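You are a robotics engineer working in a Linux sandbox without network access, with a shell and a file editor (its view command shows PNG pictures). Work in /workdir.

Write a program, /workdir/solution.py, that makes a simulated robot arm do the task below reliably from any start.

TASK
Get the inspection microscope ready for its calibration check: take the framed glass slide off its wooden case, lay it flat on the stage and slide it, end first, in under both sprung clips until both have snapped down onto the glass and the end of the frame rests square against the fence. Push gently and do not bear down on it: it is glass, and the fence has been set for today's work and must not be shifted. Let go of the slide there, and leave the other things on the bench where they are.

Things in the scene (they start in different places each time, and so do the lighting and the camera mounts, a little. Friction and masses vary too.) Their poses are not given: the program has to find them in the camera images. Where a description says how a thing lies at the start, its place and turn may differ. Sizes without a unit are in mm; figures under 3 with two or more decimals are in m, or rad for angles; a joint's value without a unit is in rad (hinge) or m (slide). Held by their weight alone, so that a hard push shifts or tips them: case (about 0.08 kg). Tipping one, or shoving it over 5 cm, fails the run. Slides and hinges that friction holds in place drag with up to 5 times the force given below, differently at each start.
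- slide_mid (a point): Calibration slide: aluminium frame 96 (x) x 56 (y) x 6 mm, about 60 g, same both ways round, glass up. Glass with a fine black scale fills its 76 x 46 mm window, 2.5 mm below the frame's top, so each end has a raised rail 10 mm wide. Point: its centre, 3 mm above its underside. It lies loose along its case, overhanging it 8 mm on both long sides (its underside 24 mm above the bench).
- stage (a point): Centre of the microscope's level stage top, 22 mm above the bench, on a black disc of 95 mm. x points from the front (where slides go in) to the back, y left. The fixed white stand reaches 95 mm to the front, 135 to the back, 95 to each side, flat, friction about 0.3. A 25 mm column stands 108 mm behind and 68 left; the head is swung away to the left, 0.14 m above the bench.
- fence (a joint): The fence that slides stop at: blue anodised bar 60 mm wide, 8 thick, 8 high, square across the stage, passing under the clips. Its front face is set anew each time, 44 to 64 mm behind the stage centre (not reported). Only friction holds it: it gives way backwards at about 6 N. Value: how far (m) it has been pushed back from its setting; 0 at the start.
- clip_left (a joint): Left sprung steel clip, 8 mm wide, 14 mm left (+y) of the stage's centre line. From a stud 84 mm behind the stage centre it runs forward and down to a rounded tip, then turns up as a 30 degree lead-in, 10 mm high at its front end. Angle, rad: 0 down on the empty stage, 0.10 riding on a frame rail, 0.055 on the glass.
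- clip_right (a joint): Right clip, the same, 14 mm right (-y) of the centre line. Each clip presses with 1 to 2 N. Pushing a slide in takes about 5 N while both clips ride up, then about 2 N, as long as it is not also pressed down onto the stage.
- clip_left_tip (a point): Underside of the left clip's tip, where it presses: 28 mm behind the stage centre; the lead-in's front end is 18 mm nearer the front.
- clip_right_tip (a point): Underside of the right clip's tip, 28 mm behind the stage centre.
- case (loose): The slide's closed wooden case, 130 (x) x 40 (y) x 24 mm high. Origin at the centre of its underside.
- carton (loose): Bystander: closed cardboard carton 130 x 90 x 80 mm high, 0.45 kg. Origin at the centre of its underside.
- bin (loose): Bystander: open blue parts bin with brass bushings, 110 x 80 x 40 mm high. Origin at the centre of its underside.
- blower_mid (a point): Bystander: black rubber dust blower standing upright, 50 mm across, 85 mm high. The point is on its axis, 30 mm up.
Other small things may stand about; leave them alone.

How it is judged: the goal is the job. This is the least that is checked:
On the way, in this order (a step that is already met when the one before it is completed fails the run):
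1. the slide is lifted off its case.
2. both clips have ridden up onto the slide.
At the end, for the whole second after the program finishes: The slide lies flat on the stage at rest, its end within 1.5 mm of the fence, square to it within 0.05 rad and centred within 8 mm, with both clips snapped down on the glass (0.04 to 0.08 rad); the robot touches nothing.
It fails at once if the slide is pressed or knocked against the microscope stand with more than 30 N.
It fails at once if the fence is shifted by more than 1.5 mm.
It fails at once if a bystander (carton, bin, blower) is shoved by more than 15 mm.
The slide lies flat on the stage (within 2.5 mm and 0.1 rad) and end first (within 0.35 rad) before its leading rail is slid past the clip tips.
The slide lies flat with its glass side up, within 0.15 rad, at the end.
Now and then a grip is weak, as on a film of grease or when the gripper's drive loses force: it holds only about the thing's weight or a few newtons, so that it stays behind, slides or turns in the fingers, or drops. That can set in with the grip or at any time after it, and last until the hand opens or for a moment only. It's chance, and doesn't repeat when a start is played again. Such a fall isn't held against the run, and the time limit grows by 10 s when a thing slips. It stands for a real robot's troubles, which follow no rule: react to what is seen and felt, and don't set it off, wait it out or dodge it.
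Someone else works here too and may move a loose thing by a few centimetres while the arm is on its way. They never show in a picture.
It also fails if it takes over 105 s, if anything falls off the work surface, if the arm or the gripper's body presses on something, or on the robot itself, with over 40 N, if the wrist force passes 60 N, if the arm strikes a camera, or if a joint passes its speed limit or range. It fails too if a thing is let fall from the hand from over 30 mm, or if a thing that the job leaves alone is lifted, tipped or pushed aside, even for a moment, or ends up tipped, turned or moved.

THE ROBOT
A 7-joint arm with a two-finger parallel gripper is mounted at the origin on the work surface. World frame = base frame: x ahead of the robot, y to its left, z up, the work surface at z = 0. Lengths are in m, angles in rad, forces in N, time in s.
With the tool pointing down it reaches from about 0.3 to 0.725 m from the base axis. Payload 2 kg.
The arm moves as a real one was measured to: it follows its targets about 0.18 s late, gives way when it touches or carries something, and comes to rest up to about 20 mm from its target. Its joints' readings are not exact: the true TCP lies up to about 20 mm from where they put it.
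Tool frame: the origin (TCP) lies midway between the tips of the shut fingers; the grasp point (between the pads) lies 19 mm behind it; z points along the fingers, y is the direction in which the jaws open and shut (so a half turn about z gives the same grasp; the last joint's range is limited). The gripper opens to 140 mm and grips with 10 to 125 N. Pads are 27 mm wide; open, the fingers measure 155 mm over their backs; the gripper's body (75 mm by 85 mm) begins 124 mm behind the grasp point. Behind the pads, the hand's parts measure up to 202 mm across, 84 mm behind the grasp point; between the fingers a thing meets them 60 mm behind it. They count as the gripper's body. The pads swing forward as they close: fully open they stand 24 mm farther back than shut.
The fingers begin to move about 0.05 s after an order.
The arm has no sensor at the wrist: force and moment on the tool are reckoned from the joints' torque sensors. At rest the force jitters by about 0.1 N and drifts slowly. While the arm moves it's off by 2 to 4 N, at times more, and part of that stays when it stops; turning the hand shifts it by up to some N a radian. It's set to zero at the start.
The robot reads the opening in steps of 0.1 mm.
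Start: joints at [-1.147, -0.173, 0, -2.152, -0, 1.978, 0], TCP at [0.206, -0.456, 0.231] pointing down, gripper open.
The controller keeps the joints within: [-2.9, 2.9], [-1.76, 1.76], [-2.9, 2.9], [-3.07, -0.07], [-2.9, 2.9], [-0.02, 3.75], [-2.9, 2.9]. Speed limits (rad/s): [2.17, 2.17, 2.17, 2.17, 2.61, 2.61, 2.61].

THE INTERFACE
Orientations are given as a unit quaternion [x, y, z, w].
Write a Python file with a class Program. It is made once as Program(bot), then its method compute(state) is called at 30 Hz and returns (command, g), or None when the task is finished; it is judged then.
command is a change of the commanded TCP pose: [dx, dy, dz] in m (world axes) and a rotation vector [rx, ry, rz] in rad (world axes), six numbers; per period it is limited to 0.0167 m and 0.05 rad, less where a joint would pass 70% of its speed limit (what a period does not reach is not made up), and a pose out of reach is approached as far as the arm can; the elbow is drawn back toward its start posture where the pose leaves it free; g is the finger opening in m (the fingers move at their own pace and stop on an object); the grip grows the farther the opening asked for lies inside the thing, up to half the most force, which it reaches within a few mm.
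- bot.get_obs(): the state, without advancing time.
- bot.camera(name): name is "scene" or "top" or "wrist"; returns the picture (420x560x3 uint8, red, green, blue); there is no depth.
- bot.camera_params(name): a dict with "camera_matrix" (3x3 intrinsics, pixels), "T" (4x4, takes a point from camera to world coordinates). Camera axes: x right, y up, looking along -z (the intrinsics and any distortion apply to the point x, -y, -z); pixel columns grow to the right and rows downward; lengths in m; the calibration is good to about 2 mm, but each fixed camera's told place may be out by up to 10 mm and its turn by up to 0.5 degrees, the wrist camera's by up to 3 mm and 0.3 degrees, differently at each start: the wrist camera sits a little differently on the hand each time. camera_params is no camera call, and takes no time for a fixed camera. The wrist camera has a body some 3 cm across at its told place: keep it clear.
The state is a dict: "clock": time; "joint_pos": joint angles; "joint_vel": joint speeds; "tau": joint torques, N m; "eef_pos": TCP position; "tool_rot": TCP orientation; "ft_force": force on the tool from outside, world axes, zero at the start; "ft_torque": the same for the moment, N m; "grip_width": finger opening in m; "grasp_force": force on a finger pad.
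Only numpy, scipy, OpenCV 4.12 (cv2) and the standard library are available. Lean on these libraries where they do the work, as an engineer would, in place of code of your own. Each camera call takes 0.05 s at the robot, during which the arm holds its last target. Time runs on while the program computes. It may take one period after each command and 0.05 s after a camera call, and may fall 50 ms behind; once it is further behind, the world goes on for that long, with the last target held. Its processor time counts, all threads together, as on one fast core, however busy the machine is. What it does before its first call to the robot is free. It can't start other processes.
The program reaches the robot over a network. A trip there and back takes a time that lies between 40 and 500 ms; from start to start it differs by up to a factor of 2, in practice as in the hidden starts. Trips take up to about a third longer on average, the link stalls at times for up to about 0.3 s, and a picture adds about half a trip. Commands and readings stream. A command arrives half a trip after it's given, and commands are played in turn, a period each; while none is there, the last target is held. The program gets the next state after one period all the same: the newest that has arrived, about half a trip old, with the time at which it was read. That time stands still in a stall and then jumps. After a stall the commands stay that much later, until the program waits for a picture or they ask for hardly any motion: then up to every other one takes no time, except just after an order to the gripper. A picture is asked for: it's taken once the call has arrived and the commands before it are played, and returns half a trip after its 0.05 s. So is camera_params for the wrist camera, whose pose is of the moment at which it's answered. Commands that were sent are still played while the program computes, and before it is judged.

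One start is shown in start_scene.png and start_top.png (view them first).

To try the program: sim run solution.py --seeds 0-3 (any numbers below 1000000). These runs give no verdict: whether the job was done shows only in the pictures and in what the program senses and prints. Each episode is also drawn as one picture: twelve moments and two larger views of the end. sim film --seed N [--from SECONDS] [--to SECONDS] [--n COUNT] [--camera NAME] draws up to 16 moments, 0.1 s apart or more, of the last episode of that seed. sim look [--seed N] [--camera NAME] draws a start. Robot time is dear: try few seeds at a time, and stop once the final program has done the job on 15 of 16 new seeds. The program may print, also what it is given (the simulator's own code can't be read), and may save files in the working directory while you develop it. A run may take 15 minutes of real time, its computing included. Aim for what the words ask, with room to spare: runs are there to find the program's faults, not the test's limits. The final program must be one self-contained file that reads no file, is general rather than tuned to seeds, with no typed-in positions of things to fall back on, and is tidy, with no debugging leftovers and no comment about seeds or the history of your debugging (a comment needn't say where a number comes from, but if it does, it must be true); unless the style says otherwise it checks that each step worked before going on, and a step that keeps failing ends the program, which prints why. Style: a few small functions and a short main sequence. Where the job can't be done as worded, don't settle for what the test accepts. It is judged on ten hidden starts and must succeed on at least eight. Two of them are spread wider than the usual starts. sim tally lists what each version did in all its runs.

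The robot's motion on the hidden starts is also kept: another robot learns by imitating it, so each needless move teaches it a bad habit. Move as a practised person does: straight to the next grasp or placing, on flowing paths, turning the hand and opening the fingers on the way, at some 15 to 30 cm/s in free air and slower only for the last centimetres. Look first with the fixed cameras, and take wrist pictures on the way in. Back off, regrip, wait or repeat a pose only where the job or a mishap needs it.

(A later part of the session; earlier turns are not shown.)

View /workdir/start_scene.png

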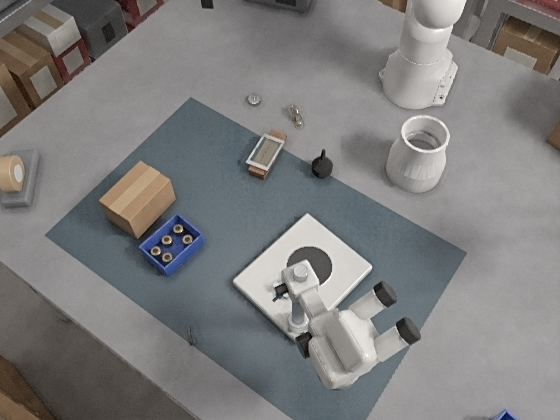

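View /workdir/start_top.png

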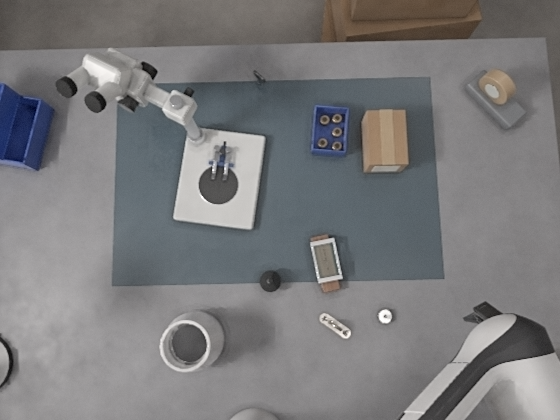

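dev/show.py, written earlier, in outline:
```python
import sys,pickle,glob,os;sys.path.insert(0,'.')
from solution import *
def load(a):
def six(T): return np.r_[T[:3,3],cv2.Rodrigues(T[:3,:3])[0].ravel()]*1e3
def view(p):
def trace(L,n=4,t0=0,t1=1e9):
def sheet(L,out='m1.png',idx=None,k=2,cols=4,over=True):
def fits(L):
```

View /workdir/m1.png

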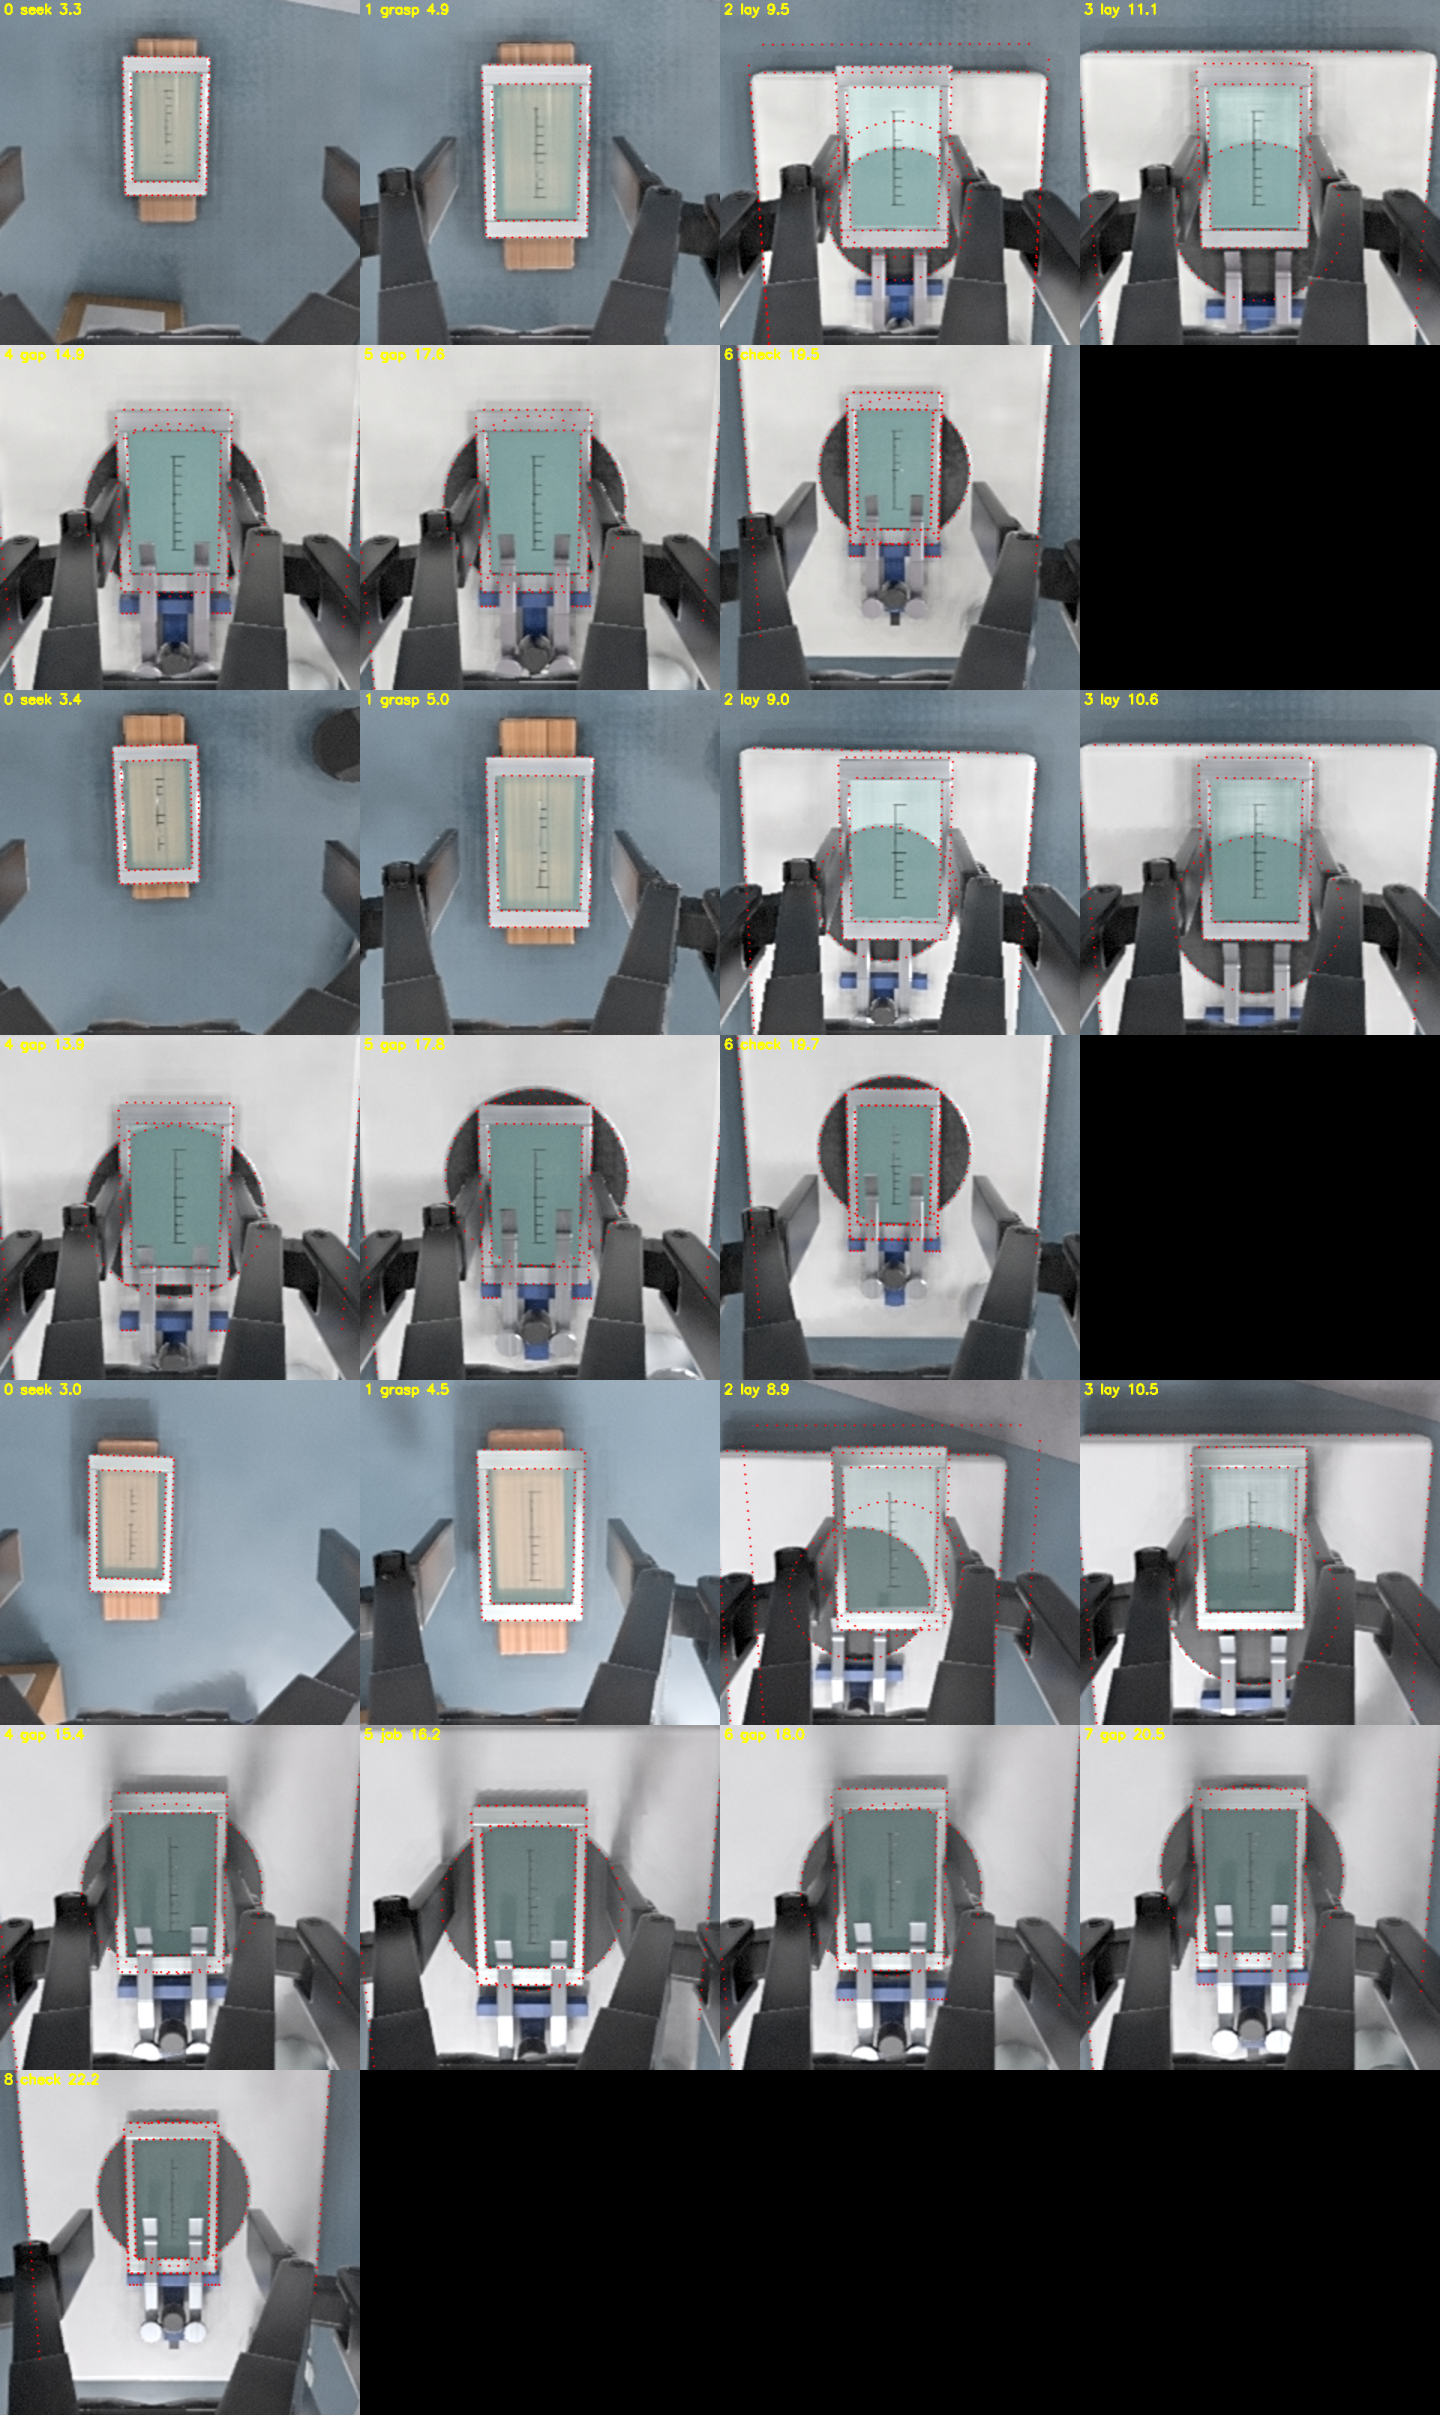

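```bash
cd /workdir; python3 dev/show.py 2196065 2 3.6 7 | cut -c1-150 | head -45; cat > dev/a10.py <<'E'
from show import *
for run in(2194928,2196013,2196032,2196065):
    L=load(run)
    for i in(0,1):
        p=L['pics'][i];v=view(p);T=[T for j,n,g,T,q in L['fits'] if j==i][0]
        b=L['log'][p['k']-1]['st']
        print(run,i,six(T),resid(v,T,SLIDE_EDGES),b['eef_pos'][2]*1e3,p['hand'][2,3]*1e3,p['st']['eef_pos'][2]*1e3)
        for r in(0,-.03):
            T2,q=fit(v,SLIDE_EDGES,level(T,T[2,3])@pose(turn=(r,0,0)),[.005]*3+[.03,.03,.05],(2.5,1.5,1.5));print('         ',six(T2),resid(v,T2,SLIDE_EDGES))
ims=[cv2.resize(load(r)['pics'][1]['img'][160:300,230:320],None,fx=5,fy=5,interpolation=cv2.INTER_CUBIC) for r in(2194928,2196013,2196032,2196065)]
cv2.imwrite('m2.png',np.hstack(ims)[...,::-1])
E
python3 dev/a10.py
```

View /workdir/m2.png

```text
 3.64 [486.0 -254.8  95.9] e [ -3.9   4.2   9.0  -2.7  -4.2   4.5] c [  1.8  -3.3   0.7] F [  1.9   4.2  -0.4] 78.0 0 grasp/lower
 3.73 [488.6 -259.3  88.3] e [ -3.7   2.5   8.4  -3.3  -5.0   3.4] c [  1.7  -3.2   0.8] F [  1.5   4.9  -0.9] 78.0 0 grasp/lower
 3.78 [490.1 -261.8  81.8] e [ -4.0   2.1   9.1  -2.6  -4.9   3.8] c [  1.7  -3.1   0.8] F [  1.0   5.3  -1.0] 78.0 0 grasp/lower
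 3.85 [491.0 -264.2  73.5] e [ -4.2   1.3   7.7  -2.2  -4.3   3.4] c [  1.7  -3.1   0.8] F [  1.0   4.4  -0.6] 78.0 0 grasp/lower
 3.91 [491.5 -265.6  66.2] e [ -4.4   0.8   6.7  -1.3  -3.1   3.4] c [  2.3  -1.7   0.9] F [  0.8   3.8   1.2] 78.0 0 grasp/lower
 3.98 [492.0 -266.6  58.7] e [ -4.2   0.4   4.2  -0.6  -1.6   2.8] c [  2.8  -0.3   0.9] F [  0.6   3.4   0.2] 78.0 0 grasp/lower
 4.06 [492.6 -267.0  51.1] e [ -3.7   0.3   0.5   0.3  -0.1   1.7] c [  4.1   0.6   1.6] F [  0.5   3.9  -0.9] 78.0 0 grasp/lower
 4.12 [493.0 -266.9  46.6] e [ -3.4   0.5  -1.1   1.1   0.9   1.5] c [  3.8   1.2   2.8] F [  1.3   3.9  -1.5] 78.0 0 grasp/hold
-- picture 1
 4.17 [493.3 -266.7  44.4] e [ -3.2   0.7  -0.2   2.0   1.4   2.4] c [  5.7   0.2   3.0] F [  1.2   4.3  -0.9] 78.0 0 grasp/lower
 4.58 [495.2 -266.6  42.9] e [ -1.2   0.8  -1.7   0.5  -0.5   2.9] c [  6.8  -0.3   2.5] F [  0.4   3.8  -1.3] 78.0 0 grasp/lower
 4.64 [495.6 -266.9  43.2] e [ -0.8   0.6  -1.4   0.1  -1.1   2.9] c [  6.2   0.1   1.9] F [  0.1   3.4  -0.8] 78.0 0 grasp/lower
 4.72 [495.8 -267.0  43.4] e [ -0.5   0.4  -1.2  -0.1  -1.5   2.9] c [  4.5   0.9   1.6] F [ -0.0   3.9  -1.2] 78.0 0 grasp/lower
 4.78 [495.9 -267.1  43.5] e [ -0.5   0.3  -1.1  -0.2  -1.7   2.8] c [  3.9   1.2   1.5] F [ -0.1   4.0  -1.2] 78.0 0 grasp/lower
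 4.85 [496.0 -267.3  43.6] e [ -0.3   0.2  -1.0  -0.5  -1.9   2.8] c [  4.0   1.2   1.5] F [  0.4   3.7  -0.5] 78.0 0 grasp/lower
 4.92 [495.9 -267.4  43.6] e [ -0.4   0.0  -0.7  -0.8  -1.6   2.7] c [  4.0   1.2   1.6] F [  0.2   3.6  -0.7] 78.0 0 grasp/lower
 4.98 [495.8 -267.5  43.3] e [ -0.6  -0.1   0.2  -1.1  -0.9   2.5] c [  4.0   1.2   1.6] F [  0.2   3.1  -0.4] 78.0 0 grasp/lower
 5.04 [495.7 -267.5  42.9] e [ -0.7  -0.2   1.4  -1.3  -0.2   2.3] c [  4.0   1.2   1.6] F [  0.4   3.7   0.0] 78.0 0 grasp/lower
 5.11 [495.9 -267.5  42.0] e [ -0.5  -0.3   2.5  -1.5   0.1   2.1] c [  4.0   1.2   1.5] F [  0.4   3.8   0.6] 78.0 0 grasp/lower
 5.19 [496.2 -267.4  40.2] e [ -0.2  -0.4   2.9  -1.6   0.1   1.7] c [  4.0   1.2   1.5] F [  0.7   4.0   1.4] 78.0 0 grasp/lower
 5.26 [496.4 -267.2  38.2] e [  0.0  -0.4   3.2  -1.6   0.1   1.4] c [  4.0   1.2   1.4] F [  1.0   4.9   1.1] 78.0 0 grasp/lower
 5.33 [496.5 -267.1  36.0] e [  0.1  -0.4   3.0  -1.4   0.2   1.0] c [  4.0   1.2   1.3] F [  1.0   5.0   1.4] 78.0 0 grasp/lower
 5.38 [496.6 -266.9  34.0] e [  0.2  -0.4   2.9  -1.2   0.5   0.7] c [  4.0   1.2   1.2] F [  0.9   4.3   1.4] 78.0 0 grasp/lower
 5.44 [496.6 -266.7  32.0] e [  0.2  -0.4   2.5  -1.0   0.9   0.3] c [  3.9   1.2   1.1] F [  0.7   3.3   1.9] 78.0 0 grasp/lower
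 5.52 [496.6 -266.6  29.9] e [  0.2  -0.3   1.5  -0.6   1.2  -0.2] c [  3.9   1.2   1.1] F [  1.0   3.6   1.5] 78.0 0 grasp/lower
 5.59 [496.6 -266.5  28.2] e [  0.2  -0.3   0.8  -0.3   1.5  -0.7] c [  3.5   1.4   1.8] F [  0.5   3.6   1.3] 78.0 0 grasp/hold
 5.65 [496.6 -266.4  27.3] e [  0.2  -0.3   0.4  -0.1   1.7  -1.1] c [  2.9   1.6   2.9] F [ -0.0   3.5   0.9] 78.0 0 grasp/hold
 5.68 [496.7 -266.4  27.0] e [  0.2  -0.3   0.3  -0.1   1.8  -1.3] c [  2.2   1.8   4.0] F [  0.1   3.7   1.4] 78.0 0 grasp/hold
 5.78 [496.7 -266.4  26.3] e [  0.3  -0.2  -0.2   0.0   1.9  -1.9] c [  1.4   2.1   5.4] F [  0.3   3.1   1.6] 78.0 0 grasp/hold
 5.86 [496.7 -266.3  26.3] e [  0.3  -0.2  -0.2   0.0   1.8  -2.0] c [  0.6   2.4   6.9] F [  0.2   3.1   1.6] 78.0 0 grasp/hold
 5.92 [496.8 -266.4  26.3] e [  0.3  -0.3  -0.2  -0.1   1.7  -2.1] c [  0.6   2.5   6.9] F [  0.1   3.2   1.6] 78.0 0 grasp/hold
 5.98 [496.8 -266.4  26.2] e [  0.4  -0.3  -0.3  -0.2   1.6  -2.1] c [  0.5   2.5   7.0] F [ -0.2   3.2   1.5] 68.0 0 grasp/hold
 6.05 [497.0 -266.5  26.5] e [  0.6  -0.4  -0.0  -0.4   1.1  -2.1] c [  0.5   2.5   7.0] F [ -6.3   5.7  21.4] 52.7 54 grasp/hold
 6.11 [497.9 -267.2  28.2] e [  1.5  -1.0   1.7  -2.2  -2.0  -2.1] c [ -0.3   2.9   7.1] F [  0.5   3.8   0.8] 52.0 64 lay/move
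 6.16 [497.4 -268.2  28.4] e [  1.5  -1.0   1.9  -2.4  -2.1  -2.1] c [ -0.7   3.0   7.8] F [  0.5   3.7   0.0] 52.0 64 lay/move
 6.24 [495.3 -270.0  27.7] e [  0.6  -0.6   1.2  -1.8  -0.5  -2.0] c [ -1.1   3.3   8.4] F [ -0.1   3.9   0.3] 52.0 64 lay/move
 6.30 [492.8 -272.9  27.2] e [ -0.0  -0.3   0.7  -1.2   0.7  -1.9] c [ -2.7   4.3   8.7] F [ -0.6   4.3  -0.4] 52.0 64 lay/move
 6.38 [490.2 -277.0  26.9] e [ -0.3  -0.1   0.4  -1.1   1.0  -1.7] c [ -4.3   5.4   8.4] F [ -0.8   4.1   1.1] 52.0 64 lay/move
 6.45 [487.3 -282.2  26.9] e [ -0.3  -0.1   0.4  -1.0   1.0  -1.6] c [ -5.8   6.5   8.0] F [ -0.6   4.2   1.1] 52.0 64 lay/move
 6.52 [483.9 -288.1  27.1] e [ -0.2  -0.1  -0.9  -1.0   0.8  -1.8] c [ -6.0   6.9   8.0] F [ -0.3   4.0  -0.5] 52.0 64 lay/move
 6.58 [480.3 -294.6  27.7] e [  0.2  -0.4  -5.4  -1.6  -0.3  -3.0] c [ -5.9   7.0   8.0] F [  0.4   4.6  -1.4] 52.0 64 lay/move
 6.64 [476.0 -301.2  30.1] e [  0.2  -1.1 -11.6  -1.1   0.4  -4.8] c [ -5.7   7.2   8.0] F [  1.4   4.3  -1.6] 52.0 64 lay/move
 6.72 [470.5 -306.6  36.5] e [ -0.3  -2.3 -17.1   1.0   4.0  -6.4] c [ -4.6   6.8   7.7] F [  0.9   3.0  -2.6] 52.0 64 lay/move
 6.78 [464.9 -310.7  45.8] e [ -0.5  -5.5 -21.4   2.5   6.7  -9.5] c [ -2.5   5.7   7.3] F [  1.7   2.7  -2.2] 52.0 64 lay/move
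 6.84 [460.0 -313.4  57.0] e [  0.2 -11.7 -24.4   3.3   8.8 -15.4] c [ -0.5   4.5   6.8] F [  1.6   3.3  -3.6] 52.0 64 lay/move
2194928 0 [580.7 -242.3  33.3 -28.2   2.7 -221.8]  0.13(109)  0.18( 94) -0.04(127) -0.01( 98)  0.12(129)  0.35( 79)  0.04(127) -0.06( 76) 106.98755254332764 104.3257392328221 104.38960312427814
          [580.6 -242.3  33.4 -26.1   4.1 -221.9]  0.11(109)  0.20( 94) -0.05(127)  0.02( 98)  0.10(129)  0.36( 79)  0.04(127) -0.06( 76)
          [580.7 -242.3  33.3 -30.9   3.5 -222.1]  0.11(109)  0.21( 94) -0.04(127) -0.01( 98)  0.11(129)  0.36( 79)  0.04(127) -0.06( 76)
2194928 1 [580.6 -241.0  31.8 -35.0   1.6 -218.8]  0.05(101)  0.11( 87) -0.16(114) -0.30( 93)  0.09(119)  0.27( 76) -0.08(117) -0.08( 68) 55.54968305572471 43.415590270288604 43.56468806507914
          [580.6 -241.0  31.8 -33.9   1.3 -219.0]  0.06(102)  0.08( 87) -0.15(114) -0.32( 93)  0.09(119)  0.27( 76) -0.08(117) -0.08( 68)
          [580.6 -241.0  31.8 -36.4   1.7 -219.2]  0.06(101)  0.09( 87) -0.14(114) -0.30( 93)  0.07(119)  0.27( 76) -0.08(117) -0.08( 68)
2196013 0 [451.5 -325.1  32.4 -27.2  21.0 155.1]  0.18(116)  0.16( 75) -0.06(110)  0.02( 98)  0.17(103)  0.62( 96) -0.23(123) -0.08( 47) 110.04127707659633 104.18150064980648 104.18902428190692
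          [451.6 -325.1  32.3 -25.0  19.6 155.5]  0.18(116)  0.15( 75) -0.07(110)  0.03( 97)  0.17(103)  0.61( 96) -0.25(123) -0.06( 47)
          [451.5 -325.1  32.3 -29.3  19.6 155.1]  0.18(116)  0.16( 75) -0.06(111)  0.02( 98)  0.17(104)  0.62( 96) -0.25(123) -0.06( 47)
2196013 1 [452.4 -323.6  31.9 -37.5  14.9 152.4] -0.01(112)  0.02( 58) -0.07( 95) -0.14(108)  0.12(101)  0.47( 99) -0.06(101) -0.09( 46) 51.582742303607745 42.52758305899005 42.66847699985034
          [452.4 -323.6  31.9 -34.1  15.0 152.6] -0.01(112)  0.01( 58) -0.08( 94) -0.14(108)  0.12(102)  0.49( 99) -0.06(102) -0.09( 45)
          [452.4 -323.6  31.9 -38.9  13.9 152.5] -0.01(112)  0.03( 58) -0.08( 95) -0.14(108)  0.12(102)  0.47( 99) -0.08(102) -0.08( 46)
2196032 0 [446.7 -153.3  31.3 -24.7  -3.6  15.6]  0.13(101)  0.03( 73) -0.16(109) -0.18(102)  0.11(105)  0.37( 74) -0.39(115) -0.31( 50) 106.11632792440024 105.07190463696632 104.80191797539987
          [446.7 -153.3  31.3 -22.5  -4.1  15.8]  0.12(101)  0.01( 73) -0.16(109) -0.18(102)  0.12(105)  0.34( 74) -0.41(115) -0.31( 50)
          [446.7 -153.3  31.3 -28.6  -4.3  15.4]  0.13(100)  0.01( 73) -0.17(108) -0.18(102)  0.11(105)  0.35( 74) -0.42(115) -0.31( 50)
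2196032 1 [446.8 -151.4  31.3 -35.6   0.0  11.9] -0.06(108)  0.10( 72) -0.02(108) -0.07( 93)  0.00( 91) -0.03( 71) -0.66(135) -0.05( 34) 48.686924027218076 42.23305051444864 42.3896007511667
          [446.8 -151.4  31.3 -33.9   0.0  12.1] -0.06(108)  0.10( 72) -0.03(108) -0.06( 93)  0.02( 91) -0.03( 71) -0.66(135) -0.06( 34)
          [446.8 -151.4  31.3 -35.7  -0.0  11.9] -0.06(108)  0.11( 72) -0.03(108) -0.06( 93)  0.02( 91) -0.04( 71) -0.66(135) -0.08( 34)
2196065 0 [484.8 -288.2  32.4 -17.8  -1.5 -41.9] -0.03( 78) -0.07( 76) -0.06( 90) -0.01(112)  0.12( 84)  0.35( 80) -0.07(115) -0.09( 54) 107.98405148315963 104.61550246126525 104.45355578953495
          [484.8 -288.2  32.4 -16.5  -1.7 -41.9] -0.03( 79) -0.07( 77) -0.07( 90) -0.01(112)  0.12( 84)  0.35( 80) -0.10(116) -0.08( 54)
          [484.8 -288.2  32.4 -20.3  -1.6 -42.0] -0.04( 79) -0.06( 77) -0.04( 90) -0.01(112)  0.12( 84)  0.35( 80) -0.07(115) -0.09( 54)
2196065 1 [484.9 -286.5  30.3 -15.1  -5.0 -41.6] -0.20( 77) -0.45( 86) -0.07( 94) -0.43(143)  0.01( 84)  0.13( 76) -0.56(120) -0.00( 54) 45.03039362567805 41.521343392492284 42.34214664711285
          [484.9 -286.5  30.2 -12.3  -5.9 -41.3] -0.17( 77) -0.47( 87) -0.08( 94) -0.43(143)  0.02( 85)  0.13( 76) -0.55(120) -0.02( 54)
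          [484.9 -286.5  30.2 -15.2  -5.8 -41.5] -0.18( 77) -0.48( 87) -0.07( 94) -0.43(143)  0.03( 84)  0.13( 76) -0.55(120) -0.02( 54)
```

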